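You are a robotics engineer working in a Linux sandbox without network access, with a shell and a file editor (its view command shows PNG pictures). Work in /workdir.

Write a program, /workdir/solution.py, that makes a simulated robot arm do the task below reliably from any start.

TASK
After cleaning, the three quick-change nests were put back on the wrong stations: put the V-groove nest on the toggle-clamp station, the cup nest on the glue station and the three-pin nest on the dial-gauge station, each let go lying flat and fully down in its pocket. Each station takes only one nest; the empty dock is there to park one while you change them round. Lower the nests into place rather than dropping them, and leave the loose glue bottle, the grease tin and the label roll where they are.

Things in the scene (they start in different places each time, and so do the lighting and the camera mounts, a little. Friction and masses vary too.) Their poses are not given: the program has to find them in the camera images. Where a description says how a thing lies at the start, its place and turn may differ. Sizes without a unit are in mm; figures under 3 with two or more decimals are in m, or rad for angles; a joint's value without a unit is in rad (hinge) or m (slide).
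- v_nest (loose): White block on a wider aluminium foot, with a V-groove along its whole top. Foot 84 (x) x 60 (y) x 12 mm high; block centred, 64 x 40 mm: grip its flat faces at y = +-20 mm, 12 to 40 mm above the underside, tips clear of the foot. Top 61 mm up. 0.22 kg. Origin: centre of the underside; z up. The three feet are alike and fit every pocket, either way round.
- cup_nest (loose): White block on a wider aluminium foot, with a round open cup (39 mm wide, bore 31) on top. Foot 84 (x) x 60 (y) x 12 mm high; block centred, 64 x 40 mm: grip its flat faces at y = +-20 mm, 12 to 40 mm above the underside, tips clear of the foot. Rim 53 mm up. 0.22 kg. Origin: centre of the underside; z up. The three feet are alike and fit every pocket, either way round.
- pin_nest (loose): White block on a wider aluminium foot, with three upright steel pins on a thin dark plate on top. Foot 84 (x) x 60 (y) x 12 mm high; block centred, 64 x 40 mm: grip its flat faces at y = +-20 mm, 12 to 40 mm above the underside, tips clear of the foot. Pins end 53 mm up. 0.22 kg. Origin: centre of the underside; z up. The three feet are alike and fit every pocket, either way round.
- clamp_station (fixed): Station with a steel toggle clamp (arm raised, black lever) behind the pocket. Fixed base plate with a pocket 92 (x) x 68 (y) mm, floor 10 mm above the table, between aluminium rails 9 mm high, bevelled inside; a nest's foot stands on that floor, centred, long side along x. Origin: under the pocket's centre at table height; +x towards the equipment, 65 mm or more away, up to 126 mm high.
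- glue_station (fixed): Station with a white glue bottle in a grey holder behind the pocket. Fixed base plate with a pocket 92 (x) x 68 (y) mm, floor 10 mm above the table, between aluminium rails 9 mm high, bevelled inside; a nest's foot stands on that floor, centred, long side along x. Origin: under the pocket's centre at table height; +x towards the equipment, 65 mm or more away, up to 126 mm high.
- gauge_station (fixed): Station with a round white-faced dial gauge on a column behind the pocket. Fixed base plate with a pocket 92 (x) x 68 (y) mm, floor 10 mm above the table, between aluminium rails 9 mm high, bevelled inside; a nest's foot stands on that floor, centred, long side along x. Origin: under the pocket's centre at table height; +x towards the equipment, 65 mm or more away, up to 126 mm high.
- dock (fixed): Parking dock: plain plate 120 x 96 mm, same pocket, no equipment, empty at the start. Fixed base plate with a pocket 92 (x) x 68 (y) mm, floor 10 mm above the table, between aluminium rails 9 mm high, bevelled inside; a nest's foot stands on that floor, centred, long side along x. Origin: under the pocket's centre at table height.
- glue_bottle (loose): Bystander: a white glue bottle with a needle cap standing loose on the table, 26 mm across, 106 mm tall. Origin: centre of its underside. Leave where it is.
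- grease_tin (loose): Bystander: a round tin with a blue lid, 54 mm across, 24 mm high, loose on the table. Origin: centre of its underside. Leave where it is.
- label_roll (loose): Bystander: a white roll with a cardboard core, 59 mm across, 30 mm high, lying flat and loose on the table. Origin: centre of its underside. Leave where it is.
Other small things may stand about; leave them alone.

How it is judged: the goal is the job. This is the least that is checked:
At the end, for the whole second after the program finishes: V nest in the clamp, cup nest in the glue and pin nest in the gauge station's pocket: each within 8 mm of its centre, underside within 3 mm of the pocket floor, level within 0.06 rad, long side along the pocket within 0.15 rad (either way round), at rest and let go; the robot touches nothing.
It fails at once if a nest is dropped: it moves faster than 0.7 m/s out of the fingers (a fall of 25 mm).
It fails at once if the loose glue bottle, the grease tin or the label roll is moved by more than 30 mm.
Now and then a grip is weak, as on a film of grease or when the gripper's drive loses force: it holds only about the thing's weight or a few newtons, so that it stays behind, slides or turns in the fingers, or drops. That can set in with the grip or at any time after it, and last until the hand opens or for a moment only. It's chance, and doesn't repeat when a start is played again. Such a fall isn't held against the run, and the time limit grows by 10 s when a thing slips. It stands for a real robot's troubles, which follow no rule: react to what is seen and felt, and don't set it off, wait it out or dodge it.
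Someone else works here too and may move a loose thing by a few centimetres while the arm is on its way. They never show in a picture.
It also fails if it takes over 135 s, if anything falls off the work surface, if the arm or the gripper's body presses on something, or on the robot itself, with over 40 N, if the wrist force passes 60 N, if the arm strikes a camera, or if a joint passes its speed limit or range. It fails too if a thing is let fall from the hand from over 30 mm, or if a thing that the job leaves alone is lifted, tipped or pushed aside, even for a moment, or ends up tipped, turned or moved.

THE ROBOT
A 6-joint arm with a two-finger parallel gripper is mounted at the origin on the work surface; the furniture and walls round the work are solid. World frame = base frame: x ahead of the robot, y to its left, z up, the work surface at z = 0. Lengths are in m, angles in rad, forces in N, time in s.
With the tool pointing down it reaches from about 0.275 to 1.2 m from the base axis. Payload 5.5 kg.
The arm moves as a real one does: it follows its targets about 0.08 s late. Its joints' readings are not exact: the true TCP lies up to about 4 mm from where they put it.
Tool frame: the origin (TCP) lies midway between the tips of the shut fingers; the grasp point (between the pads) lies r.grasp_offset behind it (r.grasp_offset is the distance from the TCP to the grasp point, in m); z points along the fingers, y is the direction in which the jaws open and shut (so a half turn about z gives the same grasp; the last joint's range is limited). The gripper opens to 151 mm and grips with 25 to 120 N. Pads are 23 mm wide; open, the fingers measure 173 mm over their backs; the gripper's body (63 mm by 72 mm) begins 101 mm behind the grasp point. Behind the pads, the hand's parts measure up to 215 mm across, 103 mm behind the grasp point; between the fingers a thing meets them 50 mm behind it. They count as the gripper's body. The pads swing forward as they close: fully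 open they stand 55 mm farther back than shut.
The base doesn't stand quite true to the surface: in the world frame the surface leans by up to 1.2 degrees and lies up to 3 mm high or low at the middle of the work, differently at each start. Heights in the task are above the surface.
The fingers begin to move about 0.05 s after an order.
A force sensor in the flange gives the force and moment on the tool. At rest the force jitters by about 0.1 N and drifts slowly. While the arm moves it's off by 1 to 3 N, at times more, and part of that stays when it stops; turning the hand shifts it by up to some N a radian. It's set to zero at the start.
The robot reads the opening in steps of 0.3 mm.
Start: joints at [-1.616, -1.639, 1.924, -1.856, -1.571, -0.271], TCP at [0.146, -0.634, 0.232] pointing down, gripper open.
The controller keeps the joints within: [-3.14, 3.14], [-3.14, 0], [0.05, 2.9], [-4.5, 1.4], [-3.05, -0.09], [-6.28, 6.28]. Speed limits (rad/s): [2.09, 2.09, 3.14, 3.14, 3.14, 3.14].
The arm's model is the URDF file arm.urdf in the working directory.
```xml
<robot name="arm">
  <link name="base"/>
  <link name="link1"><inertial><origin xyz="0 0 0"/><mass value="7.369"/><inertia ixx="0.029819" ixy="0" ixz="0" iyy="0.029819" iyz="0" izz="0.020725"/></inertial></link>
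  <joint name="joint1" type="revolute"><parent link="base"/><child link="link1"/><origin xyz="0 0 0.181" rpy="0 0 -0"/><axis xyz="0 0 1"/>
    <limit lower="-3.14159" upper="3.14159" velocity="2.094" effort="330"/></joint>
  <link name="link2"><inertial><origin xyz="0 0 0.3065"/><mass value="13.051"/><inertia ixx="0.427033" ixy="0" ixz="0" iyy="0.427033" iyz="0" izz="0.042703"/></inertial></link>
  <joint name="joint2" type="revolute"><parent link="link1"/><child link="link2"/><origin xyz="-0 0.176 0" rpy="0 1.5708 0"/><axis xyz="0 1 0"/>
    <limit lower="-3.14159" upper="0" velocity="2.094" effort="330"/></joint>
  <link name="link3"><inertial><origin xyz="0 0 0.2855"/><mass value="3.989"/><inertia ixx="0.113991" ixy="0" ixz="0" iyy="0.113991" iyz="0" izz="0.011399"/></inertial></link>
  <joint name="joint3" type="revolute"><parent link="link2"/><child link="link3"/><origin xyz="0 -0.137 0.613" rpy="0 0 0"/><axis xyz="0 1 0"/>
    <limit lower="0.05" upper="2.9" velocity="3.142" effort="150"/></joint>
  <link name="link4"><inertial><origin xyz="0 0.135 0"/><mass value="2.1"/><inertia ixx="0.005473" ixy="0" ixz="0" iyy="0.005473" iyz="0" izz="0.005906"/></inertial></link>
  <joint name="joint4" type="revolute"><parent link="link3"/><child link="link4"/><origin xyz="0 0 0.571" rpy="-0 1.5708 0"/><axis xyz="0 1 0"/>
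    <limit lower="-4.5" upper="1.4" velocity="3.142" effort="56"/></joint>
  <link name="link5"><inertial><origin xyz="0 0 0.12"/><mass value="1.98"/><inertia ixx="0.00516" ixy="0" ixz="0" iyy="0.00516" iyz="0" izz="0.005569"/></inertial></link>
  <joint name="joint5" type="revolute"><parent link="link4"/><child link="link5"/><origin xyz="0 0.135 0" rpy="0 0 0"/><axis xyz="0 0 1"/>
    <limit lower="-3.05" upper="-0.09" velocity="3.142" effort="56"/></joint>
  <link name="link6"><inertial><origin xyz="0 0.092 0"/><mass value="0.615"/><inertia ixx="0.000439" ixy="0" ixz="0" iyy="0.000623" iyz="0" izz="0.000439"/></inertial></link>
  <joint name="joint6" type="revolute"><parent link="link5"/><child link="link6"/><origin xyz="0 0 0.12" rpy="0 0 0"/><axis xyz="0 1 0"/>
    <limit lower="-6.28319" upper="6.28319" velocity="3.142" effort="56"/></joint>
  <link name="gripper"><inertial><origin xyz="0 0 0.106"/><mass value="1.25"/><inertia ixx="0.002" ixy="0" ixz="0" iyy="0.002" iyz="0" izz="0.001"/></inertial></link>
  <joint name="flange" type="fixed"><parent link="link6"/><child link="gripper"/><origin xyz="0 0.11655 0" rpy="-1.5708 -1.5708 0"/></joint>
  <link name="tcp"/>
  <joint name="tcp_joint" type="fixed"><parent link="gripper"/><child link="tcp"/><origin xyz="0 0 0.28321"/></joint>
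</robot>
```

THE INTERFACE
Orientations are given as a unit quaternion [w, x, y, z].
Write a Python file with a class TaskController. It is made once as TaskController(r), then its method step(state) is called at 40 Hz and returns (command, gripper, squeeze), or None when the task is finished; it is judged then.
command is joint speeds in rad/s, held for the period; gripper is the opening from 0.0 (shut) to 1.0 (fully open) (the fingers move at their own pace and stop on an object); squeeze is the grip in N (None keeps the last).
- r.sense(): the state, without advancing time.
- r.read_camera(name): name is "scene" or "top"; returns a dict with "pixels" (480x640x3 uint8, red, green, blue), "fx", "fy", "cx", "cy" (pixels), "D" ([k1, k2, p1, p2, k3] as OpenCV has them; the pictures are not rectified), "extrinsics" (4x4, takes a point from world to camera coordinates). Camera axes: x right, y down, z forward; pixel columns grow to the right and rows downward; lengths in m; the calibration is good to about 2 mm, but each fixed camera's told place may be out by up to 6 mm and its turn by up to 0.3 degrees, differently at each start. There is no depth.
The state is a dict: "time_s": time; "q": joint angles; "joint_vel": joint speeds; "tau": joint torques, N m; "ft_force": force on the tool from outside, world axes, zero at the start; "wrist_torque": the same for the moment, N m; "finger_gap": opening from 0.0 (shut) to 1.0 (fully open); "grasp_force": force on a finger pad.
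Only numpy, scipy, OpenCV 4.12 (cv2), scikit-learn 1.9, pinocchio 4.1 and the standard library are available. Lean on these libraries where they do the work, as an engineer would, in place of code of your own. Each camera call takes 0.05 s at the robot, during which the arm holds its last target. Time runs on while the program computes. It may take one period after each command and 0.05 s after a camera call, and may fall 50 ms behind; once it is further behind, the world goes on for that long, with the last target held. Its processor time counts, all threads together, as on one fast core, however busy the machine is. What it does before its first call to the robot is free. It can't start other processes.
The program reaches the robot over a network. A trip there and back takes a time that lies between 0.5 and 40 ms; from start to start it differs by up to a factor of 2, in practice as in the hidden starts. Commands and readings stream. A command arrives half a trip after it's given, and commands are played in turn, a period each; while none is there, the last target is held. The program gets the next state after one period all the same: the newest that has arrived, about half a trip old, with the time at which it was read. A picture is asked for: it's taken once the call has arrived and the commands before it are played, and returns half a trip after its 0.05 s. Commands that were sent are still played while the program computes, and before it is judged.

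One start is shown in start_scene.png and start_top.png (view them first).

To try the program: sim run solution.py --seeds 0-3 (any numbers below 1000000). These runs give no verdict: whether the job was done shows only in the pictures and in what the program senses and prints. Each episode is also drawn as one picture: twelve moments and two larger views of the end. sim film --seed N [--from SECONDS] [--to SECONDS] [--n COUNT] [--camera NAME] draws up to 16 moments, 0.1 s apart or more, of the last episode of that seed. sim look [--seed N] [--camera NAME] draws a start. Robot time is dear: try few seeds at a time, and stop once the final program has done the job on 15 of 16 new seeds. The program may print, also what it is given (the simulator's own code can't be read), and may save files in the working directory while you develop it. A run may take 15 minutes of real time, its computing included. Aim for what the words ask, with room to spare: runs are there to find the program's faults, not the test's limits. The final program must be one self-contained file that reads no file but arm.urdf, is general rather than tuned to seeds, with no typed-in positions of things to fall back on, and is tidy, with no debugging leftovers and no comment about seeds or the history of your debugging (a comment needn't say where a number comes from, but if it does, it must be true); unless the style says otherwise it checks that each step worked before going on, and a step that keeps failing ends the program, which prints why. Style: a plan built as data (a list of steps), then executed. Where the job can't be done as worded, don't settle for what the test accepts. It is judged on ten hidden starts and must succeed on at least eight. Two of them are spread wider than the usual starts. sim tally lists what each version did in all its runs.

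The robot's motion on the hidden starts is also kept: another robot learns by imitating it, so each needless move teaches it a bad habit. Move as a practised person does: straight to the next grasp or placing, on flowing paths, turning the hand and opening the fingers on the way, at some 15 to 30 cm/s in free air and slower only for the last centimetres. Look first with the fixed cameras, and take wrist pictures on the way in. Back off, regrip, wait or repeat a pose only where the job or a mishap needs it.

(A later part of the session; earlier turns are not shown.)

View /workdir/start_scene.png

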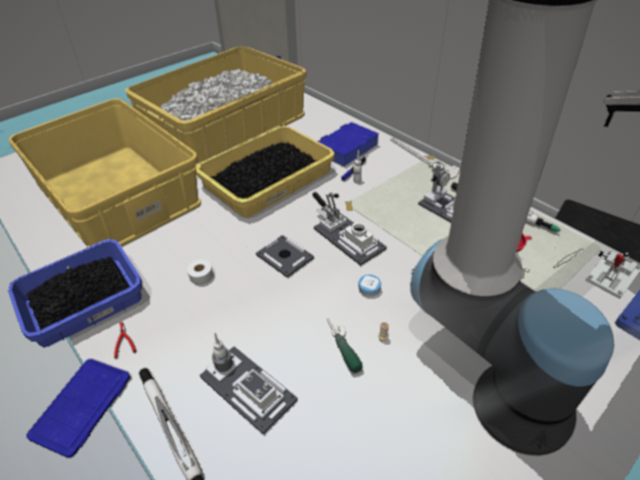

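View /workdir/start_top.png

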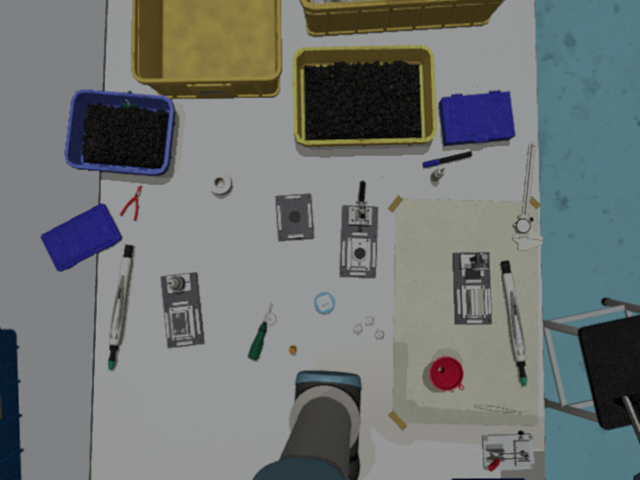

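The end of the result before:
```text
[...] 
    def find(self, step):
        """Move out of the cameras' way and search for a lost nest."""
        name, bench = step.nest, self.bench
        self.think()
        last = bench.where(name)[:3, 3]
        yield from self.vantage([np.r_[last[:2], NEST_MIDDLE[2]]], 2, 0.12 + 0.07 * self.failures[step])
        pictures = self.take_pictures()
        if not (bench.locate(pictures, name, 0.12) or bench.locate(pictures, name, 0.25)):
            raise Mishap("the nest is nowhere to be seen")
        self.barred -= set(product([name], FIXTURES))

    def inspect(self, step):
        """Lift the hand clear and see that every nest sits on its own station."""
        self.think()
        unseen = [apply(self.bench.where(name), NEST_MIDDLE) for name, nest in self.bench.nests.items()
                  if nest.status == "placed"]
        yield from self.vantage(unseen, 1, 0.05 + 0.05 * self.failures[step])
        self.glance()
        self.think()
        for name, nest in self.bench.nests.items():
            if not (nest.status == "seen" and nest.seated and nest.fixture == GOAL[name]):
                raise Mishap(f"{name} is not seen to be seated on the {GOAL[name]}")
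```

```bash
cd /workdir && python3 - <<'E'
s=open('solution.py').read()
a='''    return [Step(action, *move) for move in min(options, key=effort) for action in ("pick", "place")] + [Step("inspect")]
'''
b='''    steps = [Step(action, *move) for move in min(options, key=effort) for action in ("pick", "place")]
    return steps + [Step("inspect")]
'''
assert s.count(a)==1; s=s.replace(a,b)
a='''        height, *lean = (self.state if state is None else state)[self.TABLE]
        return pose(self.middle + (0, 0, height), (*lean, 0))
'''
b='''        height, *slant = (self.state if state is None else state)[self.TABLE]
        return pose(self.middle + (0, 0, height), (*slant, 0))
'''
assert s.count(a)==1; s=s.replace(a,b)
open('solution.py','w').write(s)
E
python3 -m pyflakes solution.py 2>&1 | head; awk 'length>120' solution.py; md5sum solution.py; time sim run solution.py --seeds 100-103
```

```text
86f35c8c9c5e49ab042471f0fa787e4f  solution.py
seed 100: ran (36.31 s, 0.59 s of it while the program computed)
  peaks (forces smoothed over 0.04 s; joint_speed as a share of its limit): {'wrist_N': 15.52, 'joint_speed': 0.35}
  printed:
    plan: pick cup_nest; place cup_nest dock; pick v_nest; place v_nest clamp_station; pick pin_nest; place pin_nest gauge_station; pick cup_nest; place cup_nest glue_station; inspect
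    4.9 s, place cup_nest dock: the nest stayed behind
    plan: pick cup_nest; place cup_nest dock; pick v_nest; place v_nest clamp_station; pick pin_nest; place pin_nest gauge_station; pick cup_nest; place cup_nest glue_station; inspect
    13.8 s, place v_nest clamp_station: the nest stayed behind
    plan: pick v_nest; place v_nest clamp_station; pick pin_nest; place pin_nest gauge_station; pick cup_nest; place cup_nest glue_station; inspect
    done: each nest is seated on its station
seed 101: ran (29.94 s, 0.38 s of it while the program computed)
  peaks (forces smoothed over 0.04 s; joint_speed as a share of its limit): {'wrist_N': 18.22, 'joint_speed': 0.29}
  printed:
    plan: pick cup_nest; place cup_nest dock; pick v_nest; place v_nest clamp_station; pick pin_nest; place pin_nest gauge_station; pick cup_nest; place cup_nest glue_station; inspect
    done: each nest is seated on its station
seed 102: ran (34.29 s, 0.76 s of it while the program computed)
  peaks (forces smoothed over 0.04 s; joint_speed as a share of its limit): {'wrist_N': 15.55, 'joint_speed': 0.38}
  printed:
    plan: pick cup_nest; place cup_nest dock; pick v_nest; place v_nest clamp_station; pick pin_nest; place pin_nest gauge_station; pick cup_nest; place cup_nest glue_station; inspect
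    done: each nest is seated on its station
seed 103: ran (32.75 s, 0.44 s of it while the program computed)
  peaks (forces smoothed over 0.04 s; joint_speed as a share of its limit): {'wrist_N': 17.49, 'joint_speed': 0.4}
  printed:
    plan: pick v_nest; place v_nest dock; pick pin_nest; place pin_nest gauge_station; pick cup_nest; place cup_nest glue_station; pick v_nest; place v_nest clamp_station; inspect
    done: each nest is seated on its station
seed 100 drawn, picture: /workdir/pics/film_47_100.png
seed 101 drawn, picture: /workdir/pics/film_47_101.png
seed 102 drawn, picture: /workdir/pics/film_47_102.png
seed 103 drawn, picture: /workdir/pics/film_47_103.png
4 run

real	6m58.226s
user	0m0.071s
sys	0m0.023s
```

View /workdir/pics/film_47_100.png

```bash
cd /workdir && time sim run solution.py --seeds 104-109
```

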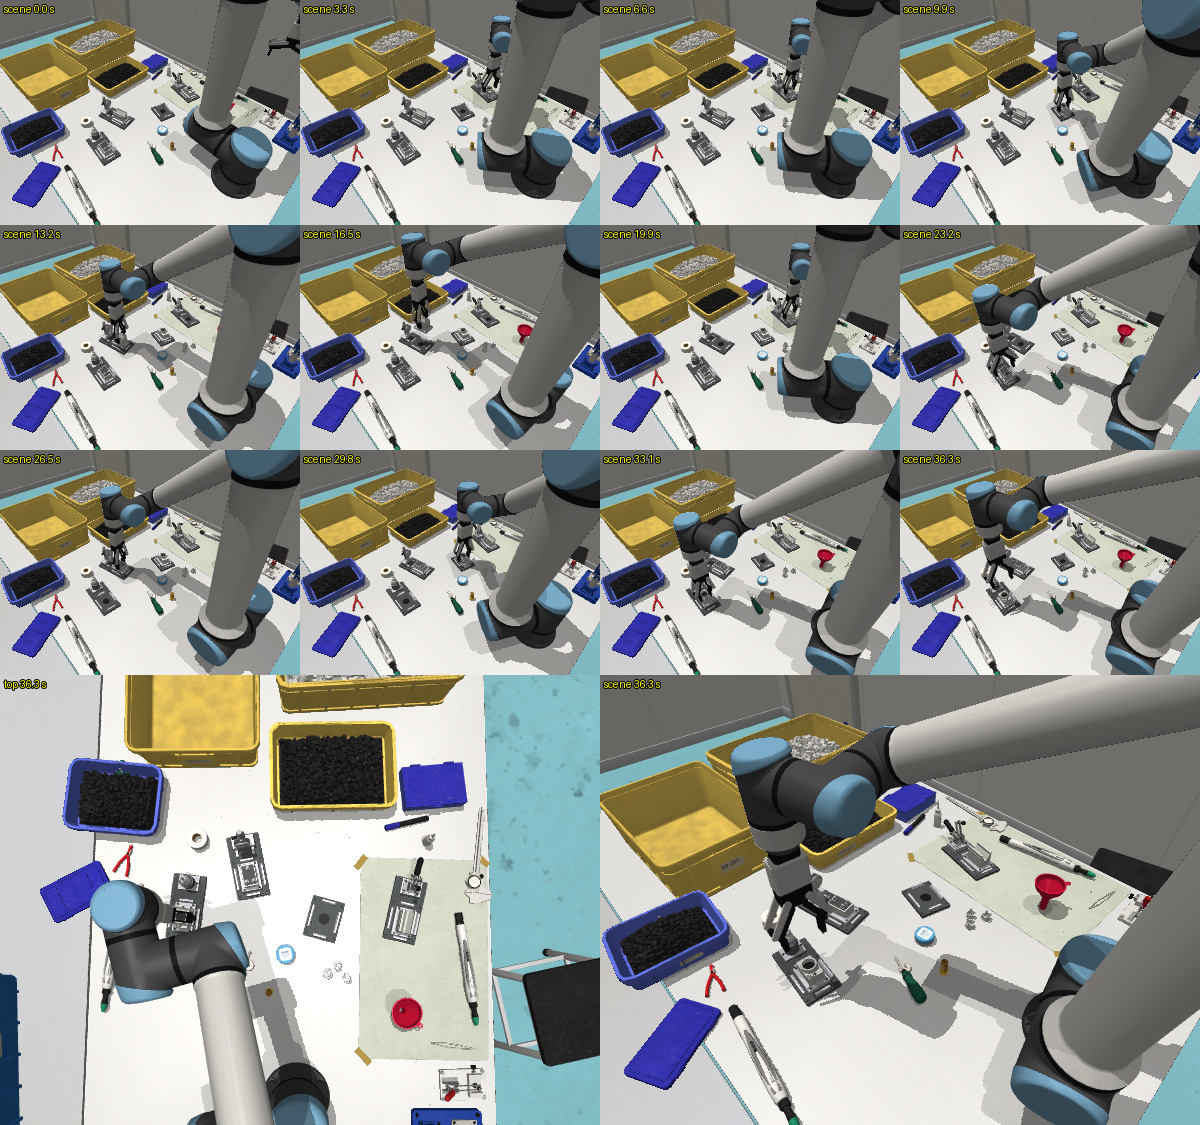

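```text
seed 104: ran (31.62 s, 0.26 s of it while the program computed)
  peaks (forces smoothed over 0.04 s; joint_speed as a share of its limit): {'wrist_N': 14.89, 'joint_speed': 0.31}
  printed:
    plan: pick v_nest; place v_nest dock; pick pin_nest; place pin_nest gauge_station; pick cup_nest; place cup_nest glue_station; pick v_nest; place v_nest clamp_station; inspect
    done: each nest is seated on its station
seed 105: ran (31.18 s, 0.75 s of it while the program computed)
  peaks (forces smoothed over 0.04 s; joint_speed as a share of its limit): {'wrist_N': 15.49, 'joint_speed': 0.31}
  printed:
    plan: pick cup_nest; place cup_nest dock; pick v_nest; place v_nest clamp_station; pick pin_nest; place pin_nest gauge_station; pick cup_nest; place cup_nest glue_station; inspect
    done: each nest is seated on its station
seed 106: ran (31.66 s, 0.33 s of it while the program computed)
  peaks (forces smoothed over 0.04 s; joint_speed as a share of its limit): {'wrist_N': 19.01, 'joint_speed': 0.33}
  printed:
    plan: pick v_nest; place v_nest dock; pick pin_nest; place pin_nest gauge_station; pick cup_nest; place cup_nest glue_station; pick v_nest; place v_nest clamp_station; inspect
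    done: each nest is seated on its station
seed 107: ran (32.14 s, 0.46 s of it while the program computed)
  peaks (forces smoothed over 0.04 s; joint_speed as a share of its limit): {'wrist_N': 13.9, 'joint_speed': 0.48}
  printed:
    plan: pick cup_nest; place cup_nest dock; pick v_nest; place v_nest clamp_station; pick pin_nest; place pin_nest gauge_station; pick cup_nest; place cup_nest glue_station; inspect
    done: each nest is seated on its station
seed 108: ran (34.41 s, 0.48 s of it while the program computed)
  peaks (forces smoothed over 0.04 s; joint_speed as a share of its limit): {'wrist_N': 16.22, 'joint_speed': 0.3}
  printed:
    plan: pick v_nest; place v_nest dock; pick pin_nest; place pin_nest gauge_station; pick cup_nest; place cup_nest glue_station; pick v_nest; place v_nest clamp_station; inspect
    25.5 s, place v_nest clamp_station: the nest stayed behind
    plan: pick v_nest; place v_nest clamp_station; inspect
    done: each nest is seated on its station
seed 109: ran (33.57 s, 0.33 s of it while the program computed)
  peaks (forces smoothed over 0.04 s; joint_speed as a share of its limit): {'wrist_N': 18.27, 'joint_speed': 0.4}
  printed:
    plan: pick pin_nest; place pin_nest dock; pick cup_nest; place cup_nest glue_station; pick v_nest; place v_nest clamp_station; pick pin_nest; place pin_nest gauge_station; inspect
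    4.5 s, place pin_nest dock: the nest stayed behind
    plan: pick pin_nest; place pin_nest dock; pick cup_nest; place cup_nest glue_station; pick v_nest; place v_nest clamp_station; pick pin_nest; place pin_nest gauge_station; inspect
    done: each nest is seated on its station
seed 104 drawn, picture: /workdir/pics/film_53_104.png
seed 105 drawn, picture: /workdir/pics/film_53_105.png
seed 106 drawn, picture: /workdir/pics/film_53_106.png
seed 107 drawn, picture: /workdir/pics/film_53_107.png
seed 108 drawn, picture: /workdir/pics/film_53_108.png
seed 109 drawn, picture: /workdir/pics/film_53_109.png
6 run

real	5m45.768s
user	0m0.071s
sys	0m0.016s
```

```bash
cd /workdir && time sim run solution.py --seeds 110-115
```

```text
seed 110: ran (33.37 s, 0.8 s of it while the program computed)
  peaks (forces smoothed over 0.04 s; joint_speed as a share of its limit): {'wrist_N': 15.52, 'joint_speed': 0.28}
  printed:
    plan: pick pin_nest; place pin_nest dock; pick cup_nest; place cup_nest glue_station; pick v_nest; place v_nest clamp_station; pick pin_nest; place pin_nest gauge_station; inspect
    19.6 s, place v_nest clamp_station: the nest stayed behind
    plan: pick v_nest; place v_nest clamp_station; pick pin_nest; place pin_nest gauge_station; inspect
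    done: each nest is seated on its station
seed 111: ran (30.21 s, 0.39 s of it while the program computed)
  peaks (forces smoothed over 0.04 s; joint_speed as a share of its limit): {'wrist_N': 23.27, 'joint_speed': 0.53}
  printed:
    plan: pick v_nest; place v_nest dock; pick pin_nest; place pin_nest gauge_station; pick cup_nest; place cup_nest glue_station; pick v_nest; place v_nest clamp_station; inspect
    done: each nest is seated on its station
seed 112: ran (31.85 s, 0.51 s of it while the program computed)
  peaks (forces smoothed over 0.04 s; joint_speed as a share of its limit): {'wrist_N': 16.02, 'joint_speed': 0.43}
  printed:
    plan: pick cup_nest; place cup_nest dock; pick v_nest; place v_nest clamp_station; pick pin_nest; place pin_nest gauge_station; pick cup_nest; place cup_nest glue_station; inspect
    done: each nest is seated on its station
seed 113: ran (29.37 s, 0.45 s of it while the program computed)
  peaks (forces smoothed over 0.04 s; joint_speed as a share of its limit): {'wrist_N': 28.32, 'joint_speed': 0.33}
  printed:
    plan: pick v_nest; place v_nest dock; pick pin_nest; place pin_nest gauge_station; pick cup_nest; place cup_nest glue_station; pick v_nest; place v_nest clamp_station; inspect
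    done: each nest is seated on its station
seed 114: ran (30.38 s, 0.47 s of it while the program computed)
  peaks (forces smoothed over 0.04 s; joint_speed as a share of its limit): {'wrist_N': 15.09, 'joint_speed': 0.51}
  printed:
    plan: pick pin_nest; place pin_nest dock; pick cup_nest; place cup_nest glue_station; pick v_nest; place v_nest clamp_station; pick pin_nest; place pin_nest gauge_station; inspect
    done: each nest is seated on its station
seed 115: ran (30.46 s, 0.37 s of it while the program computed)
  peaks (forces smoothed over 0.04 s; joint_speed as a share of its limit): {'wrist_N': 16.74, 'joint_speed': 0.34}
  printed:
    plan: pick pin_nest; place pin_nest dock; pick cup_nest; place cup_nest glue_station; pick v_nest; place v_nest clamp_station; pick pin_nest; place pin_nest gauge_station; inspect
    done: each nest is seated on its station
seed 110 drawn, picture: /workdir/pics/film_59_110.png
seed 111 drawn, picture: /workdir/pics/film_59_111.png
seed 112 drawn, picture: /workdir/pics/film_59_112.png
seed 113 drawn, picture: /workdir/pics/film_59_113.png
seed 114 drawn, picture: /workdir/pics/film_59_114.png
seed 115 drawn, picture: /workdir/pics/film_59_115.png
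6 run

real	5m12.177s
user	0m0.033s
sys	0m0.032s
```

```bash
cd /workdir && python3 - <<'E'
import cv2,glob,numpy as np
fs={int(f.split('_')[-1][:-4]):f for f in glob.glob('pics/film_*_1[01][0-9].png')}
seeds=list(range(100,116))
for k in range(4):
    rows=[]
    for s in seeds[4*k:4*k+4]:
        im=cv2.imread(fs[s]); b=im[675:]
        top=cv2.resize(b[110:350,110:490],None,fx=2,fy=2,interpolation=cv2.INTER_CUBIC)
        sc=cv2.resize(b[110:350,690:1090],None,fx=2,fy=2,interpolation=cv2.INTER_CUBIC)
        r=np.hstack([top,sc]); cv2.putText(r,str(s),(5,30),0,1,(0,0,255),2); rows.append(r)
    cv2.imwrite(f'pics/end{k}.png',np.vstack(rows))
E
sim tally | tail -30
```

View /workdir/pics/end0.png

```text
version 1, dev/grab.py: 2 runs, on seeds 0-1; peak wrist force 0 N, highest fall 0 mm, largest shift of a thing to be left alone 0 mm
version 2, dev/grab.py: 10 runs, on seeds 2-11; peak wrist force 0 N, highest fall 0 mm, largest shift of a thing to be left alone 0 mm
version 3, dev/exp1.py: 1 runs, on seeds 3; peak wrist force 21 N, highest fall 0 mm, largest shift of a thing to be left alone 0 mm
version 4, dev/cur.py: 8 runs, on seeds 0-7; peak wrist force 48 N, highest fall 0 mm, largest shift of a thing to be left alone 0 mm
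version 5, dev/cur.py: 8 runs, on seeds 8-15; peak wrist force 18 N, highest fall 0 mm, largest shift of a thing to be left alone 0 mm
version 6, dev/cur.py: 2 runs, on seeds 16-17; peak wrist force 15 N, highest fall 108 mm, largest shift of a thing to be left alone 0 mm
version 7, dev/cur.py: 4 runs, on seeds 17-20; peak wrist force 26 N, highest fall 120 mm, largest shift of a thing to be left alone 20 mm
version 8, dev/cur.py: 3 runs, on seeds 21-23; peak wrist force 53 N, highest fall 2 mm, largest shift of a thing to be left alone 0 mm
version 9, dev/cur.py: 2 runs, on seeds 22-23; peak wrist force 55 N, highest fall 1 mm, largest shift of a thing to be left alone 0 mm
version 10, dev/cur.py: 1 runs, on seeds 10; peak wrist force 15 N, highest fall 1 mm, largest shift of a thing to be left alone 0 mm
version 11, dev/cur.py: 2 runs, on seeds 24-25; peak wrist force 22 N, highest fall 98 mm, largest shift of a thing to be left alone 8 mm
version 12, solution.py as it stands: 16 runs, on seeds 100-115; peak wrist force 28 N, highest fall 0 mm, largest shift of a thing to be left alone 0 mm
```

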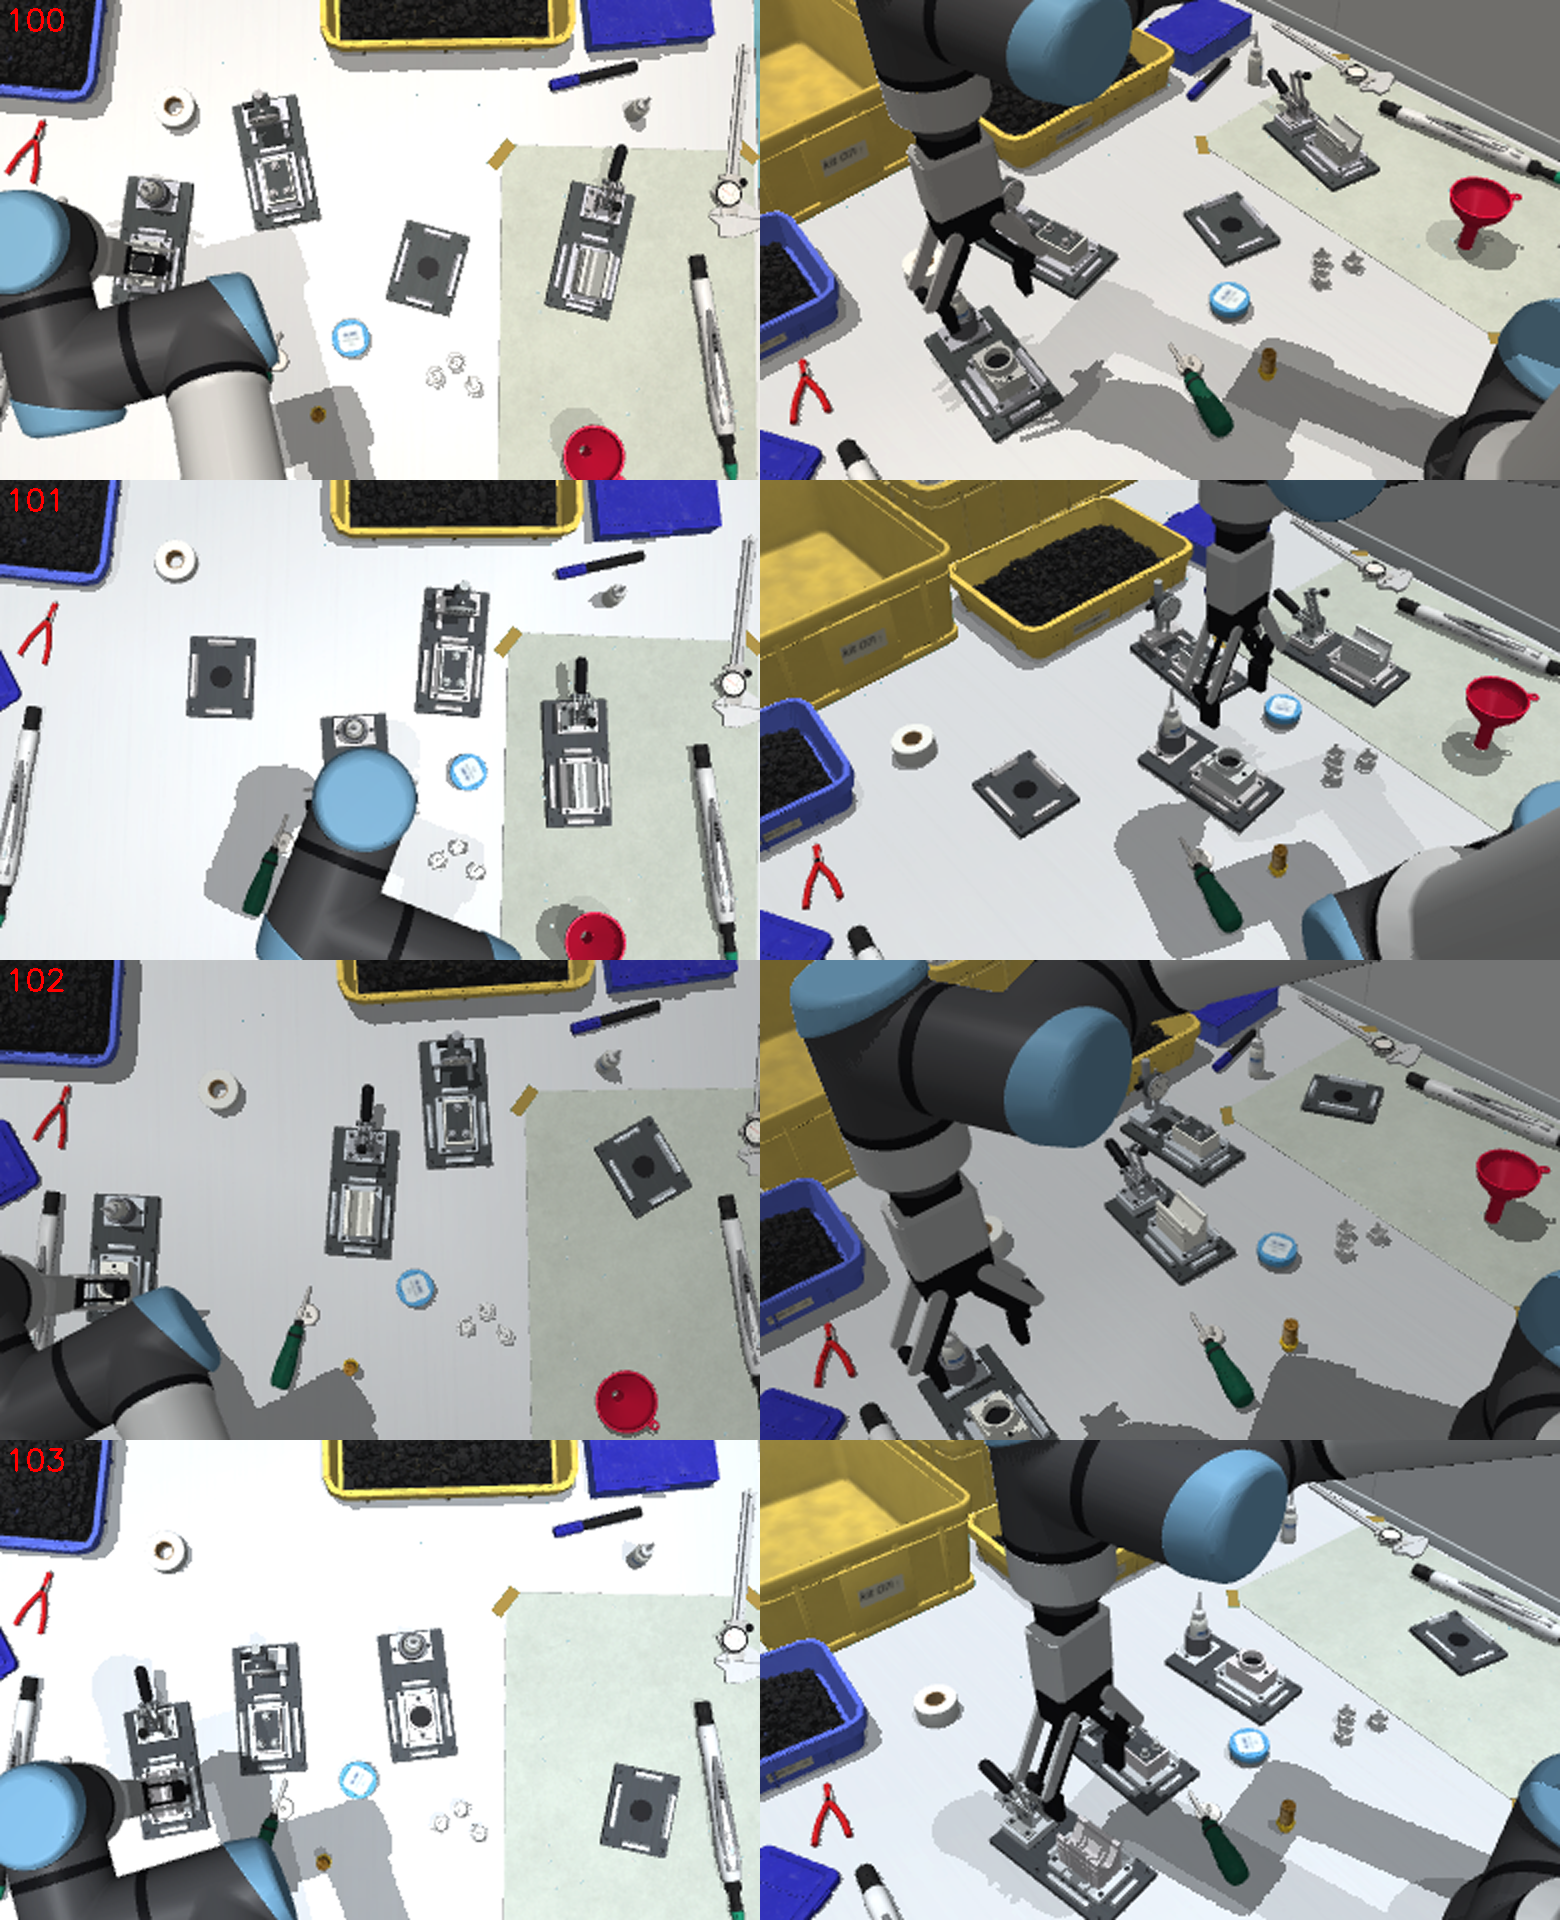

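View /workdir/pics/end1.png

View /workdir/pics/end2.png

View /workdir/pics/end3.png

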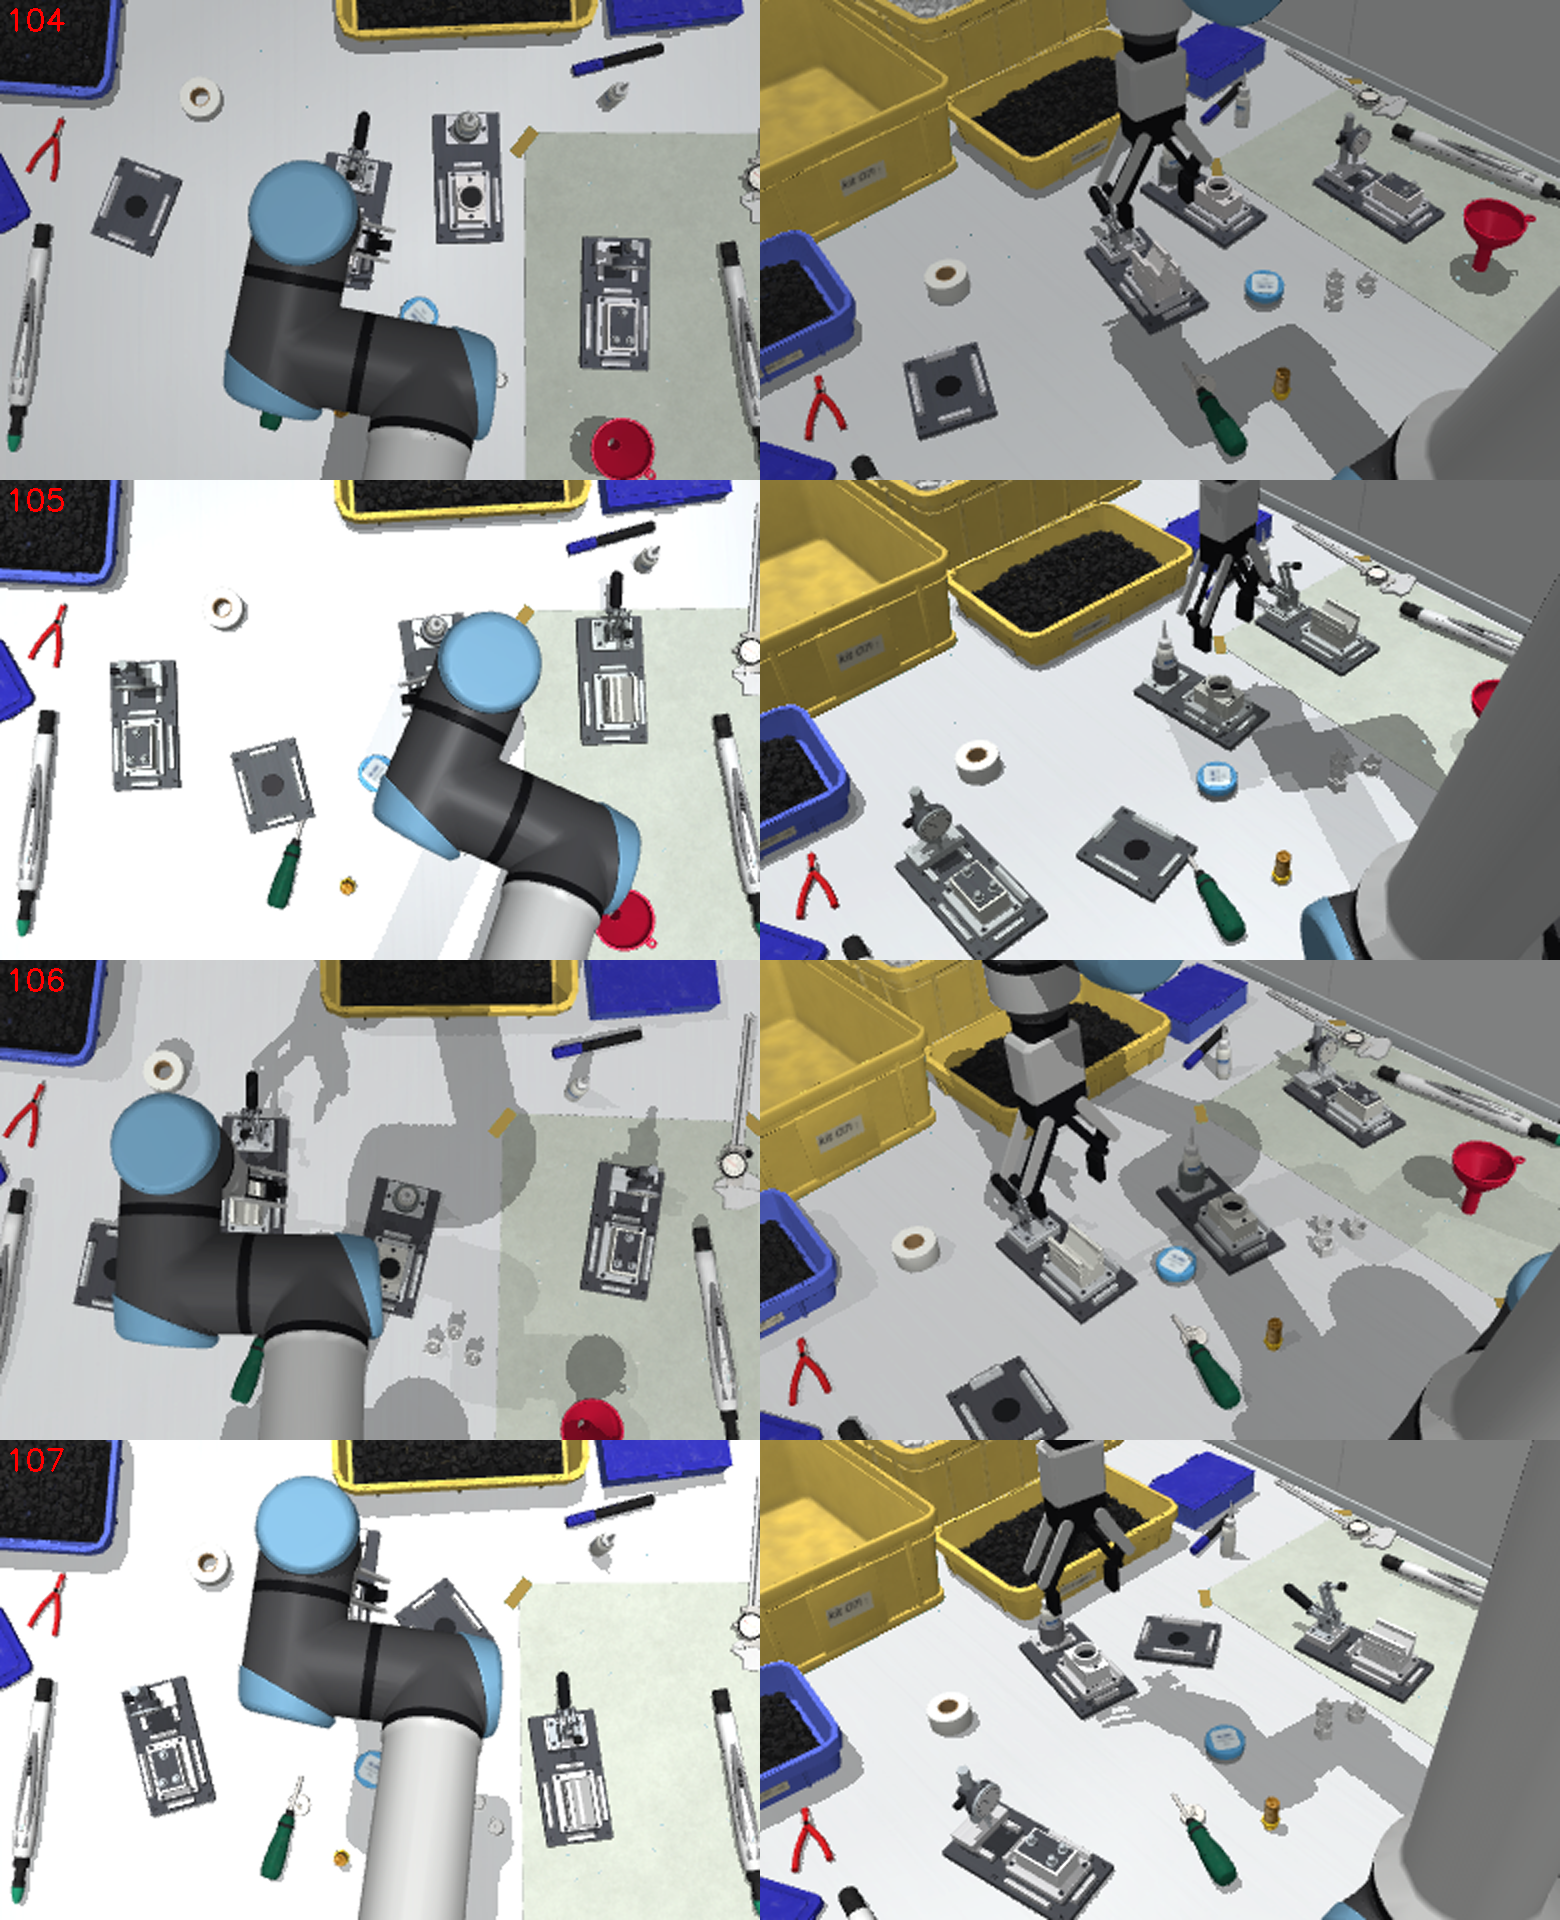

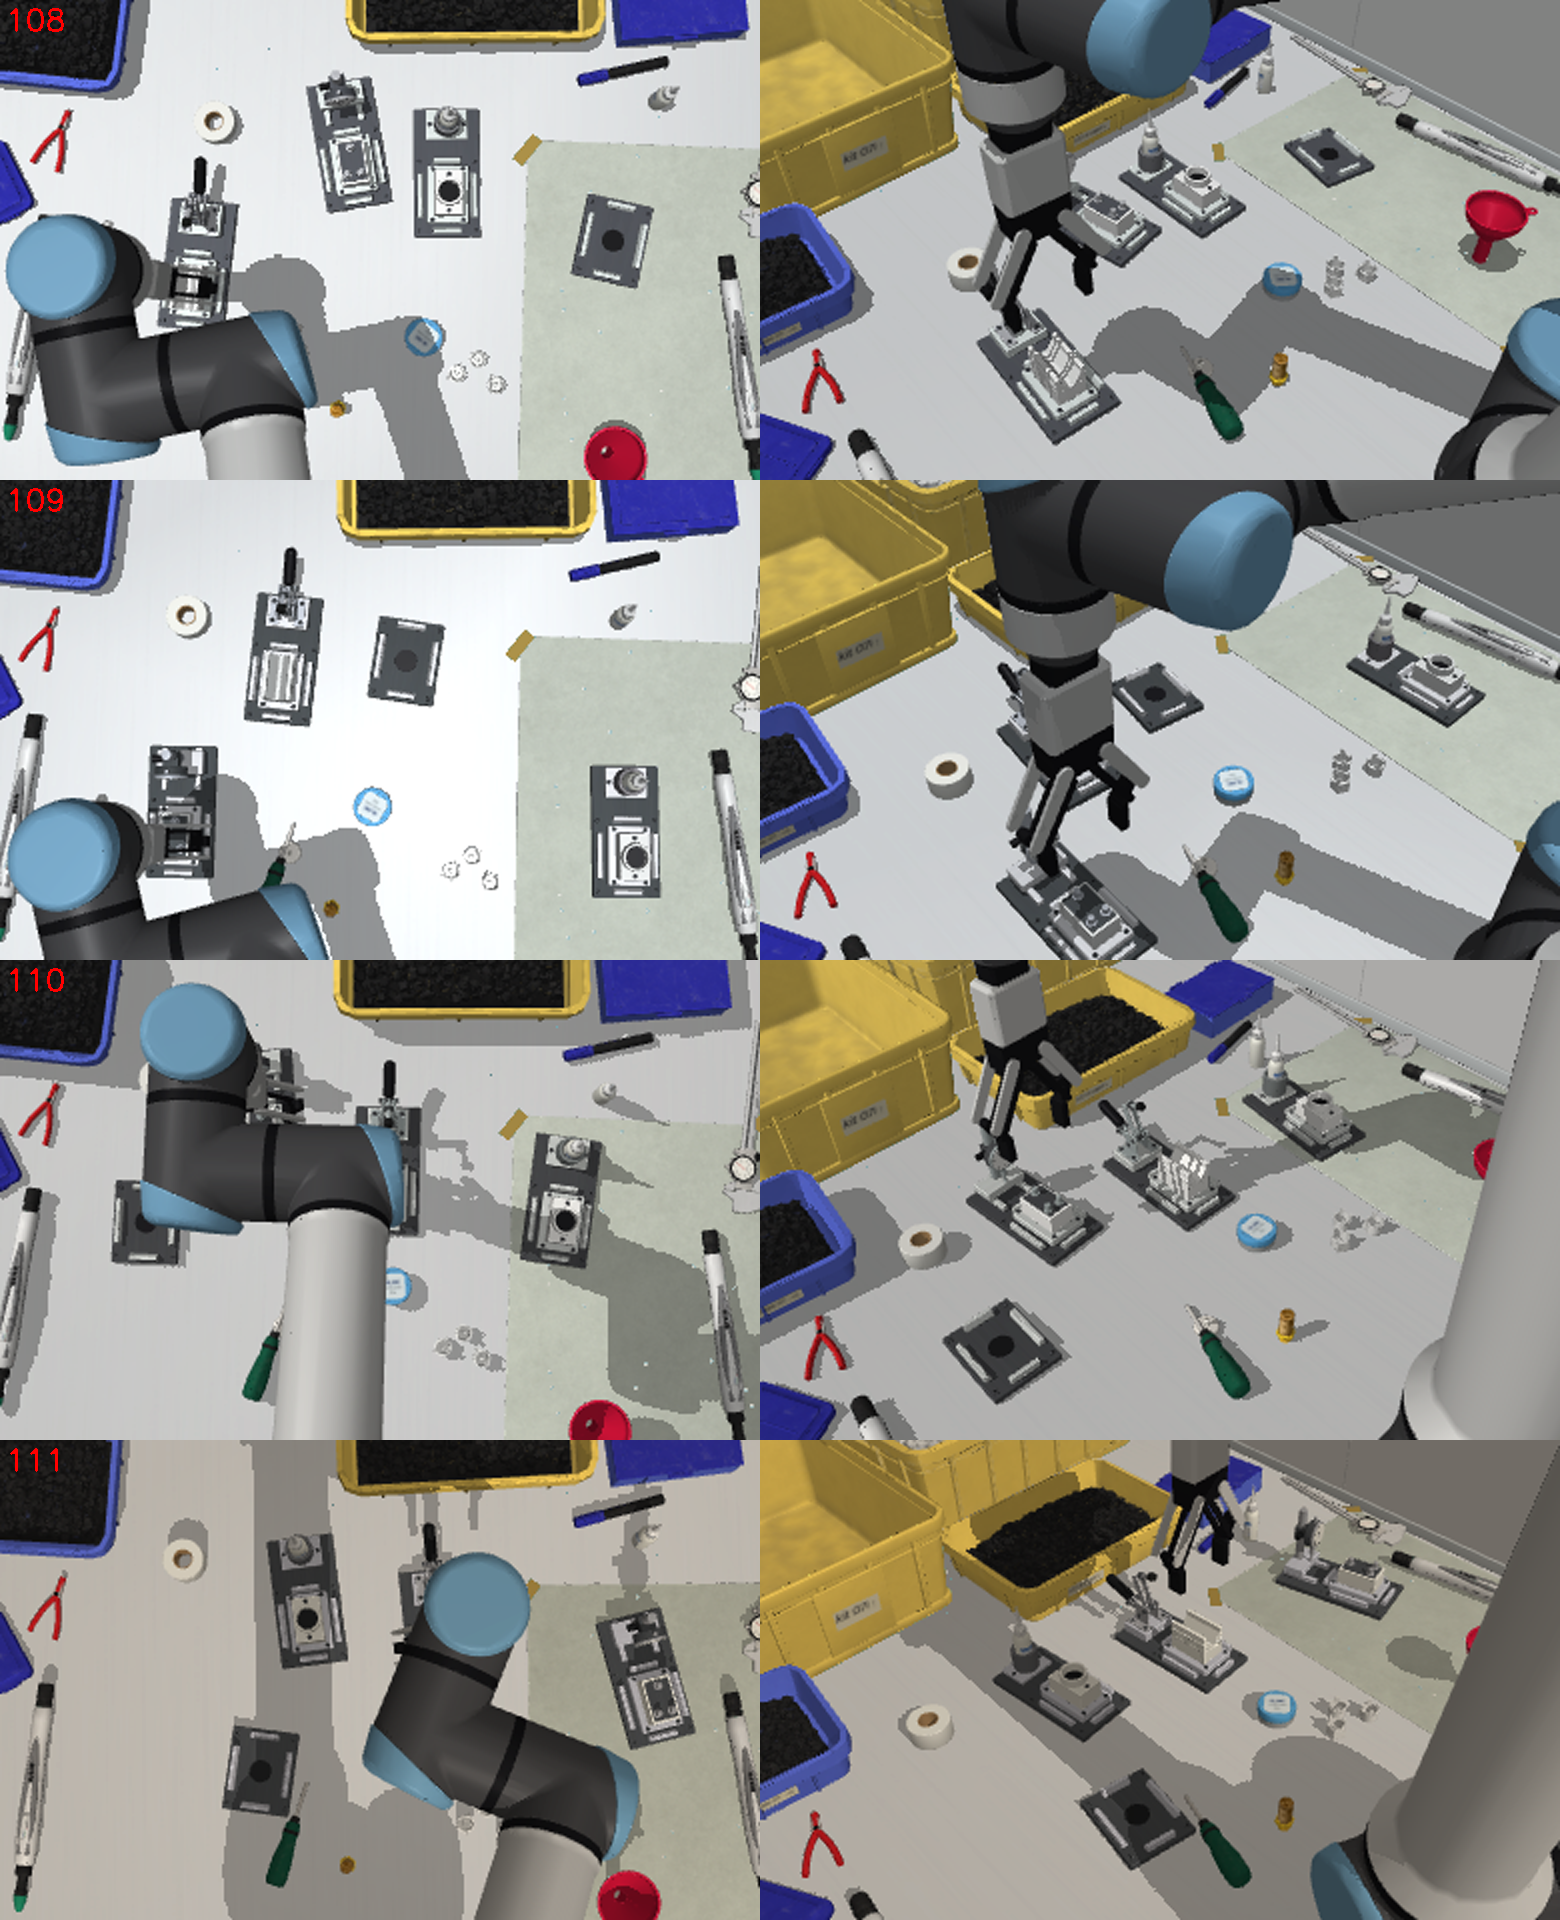

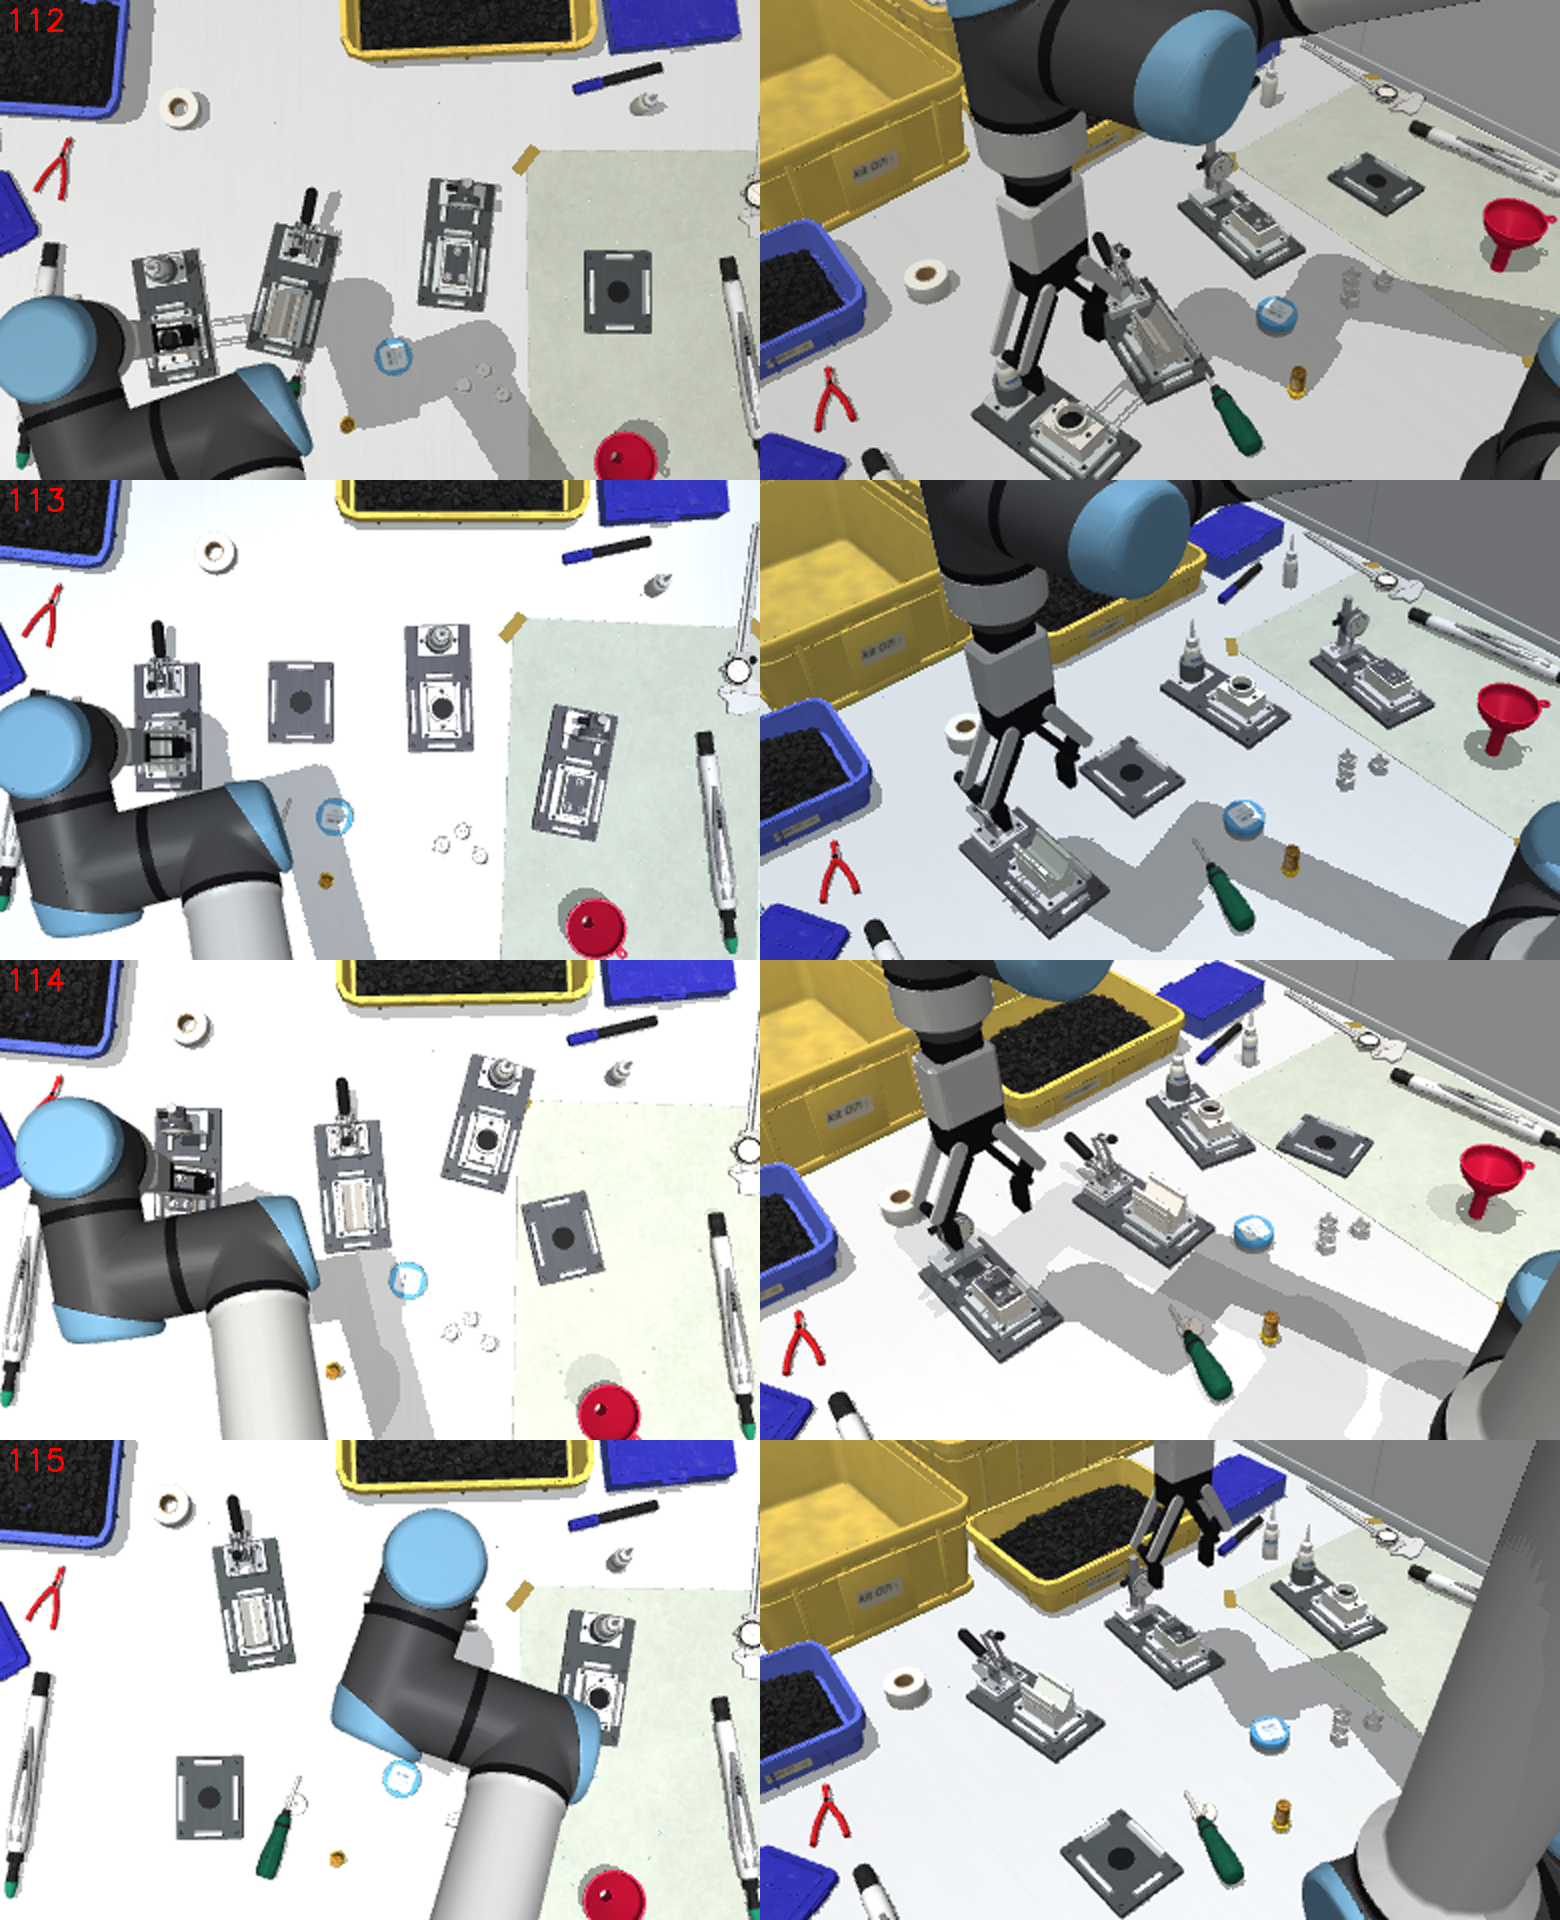

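```bash
cd /workdir && ls pics/film_*_{17,18,19,20,24,25}.png data/drop*; cat dev/moved.py; cat dev/drop.py; grep -l "seed 24" /tmp/bash_jobs.*/*/stdout | head -3 | xargs -I{} sh -c 'grep -A14 "^seed 2[45]: ran" {} | cut -c1-200 | head -50'
```

```text
data/drop16.pkl
data/drop17.pkl
data/drop18.pkl
data/drop19.pkl
data/drop20.pkl
data/drop24.pkl
data/drop25.pkl
pics/film_31_17.png
pics/film_35_17.png
pics/film_35_18.png
pics/film_35_19.png
pics/film_35_20.png
pics/film_43_24.png
pics/film_43_25.png
from t2 import *
ims=[]
for n in sys.argv[1:]:
    ds=pickle.load(open(f'data/{n}.pkl','rb'))['pics'];a=pics(ds[0])[0];b=pics(ds[-1])[0]
    im=np.dstack([a.grey,b.grey,b.grey])[130:370,90:540]*1.2;cv2.putText(im:=im.clip(0,255).astype(np.uint8).copy(),n,(3,14),0,.5,(255,255,0),2);ims.append(im)
ims+=[ims[0]*0]*(-len(ims)%4)
save('pics/a.png',np.vstack([np.hstack(ims[i:i+4]) for i in range(0,len(ims),4)]))

_B2=TaskController
class TaskController(_B2):
    """development only: lets go in mid-carry, once per placing"""
    dropped=(); until=-1; when=None
    def step(s,st):
        o=super().step(st)
        if o is None: return o
        if s.tag[:5]=='place' and s.tag not in s.dropped and s.gap==0 and all(n.seated for n in s.bench.nests.values()):
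            _,n,f=s.tag.split();a=s.bench.where(n)[:2,3];b=s.bench.survey.fixture(f)[:2,3];h=s.hand[:2,3]
            if s.when is None: s.when=np.random.default_rng(int(a[0]*100)+len(s.dropped)).uniform(.03,1)
            if np.linalg.norm(h-a)>s.when*np.linalg.norm(b-a)*.98:
                s.dropped+=(s.tag,);s.until=st['time_s']+.06;print(f"  INJECT {st['time_s']:.1f} {s.tag} at {s.when:.2f}",s.hand[:3,3]*1000);s.when=None
        return (o[0],.31,o[2]) if st['time_s']<s.until else o
```

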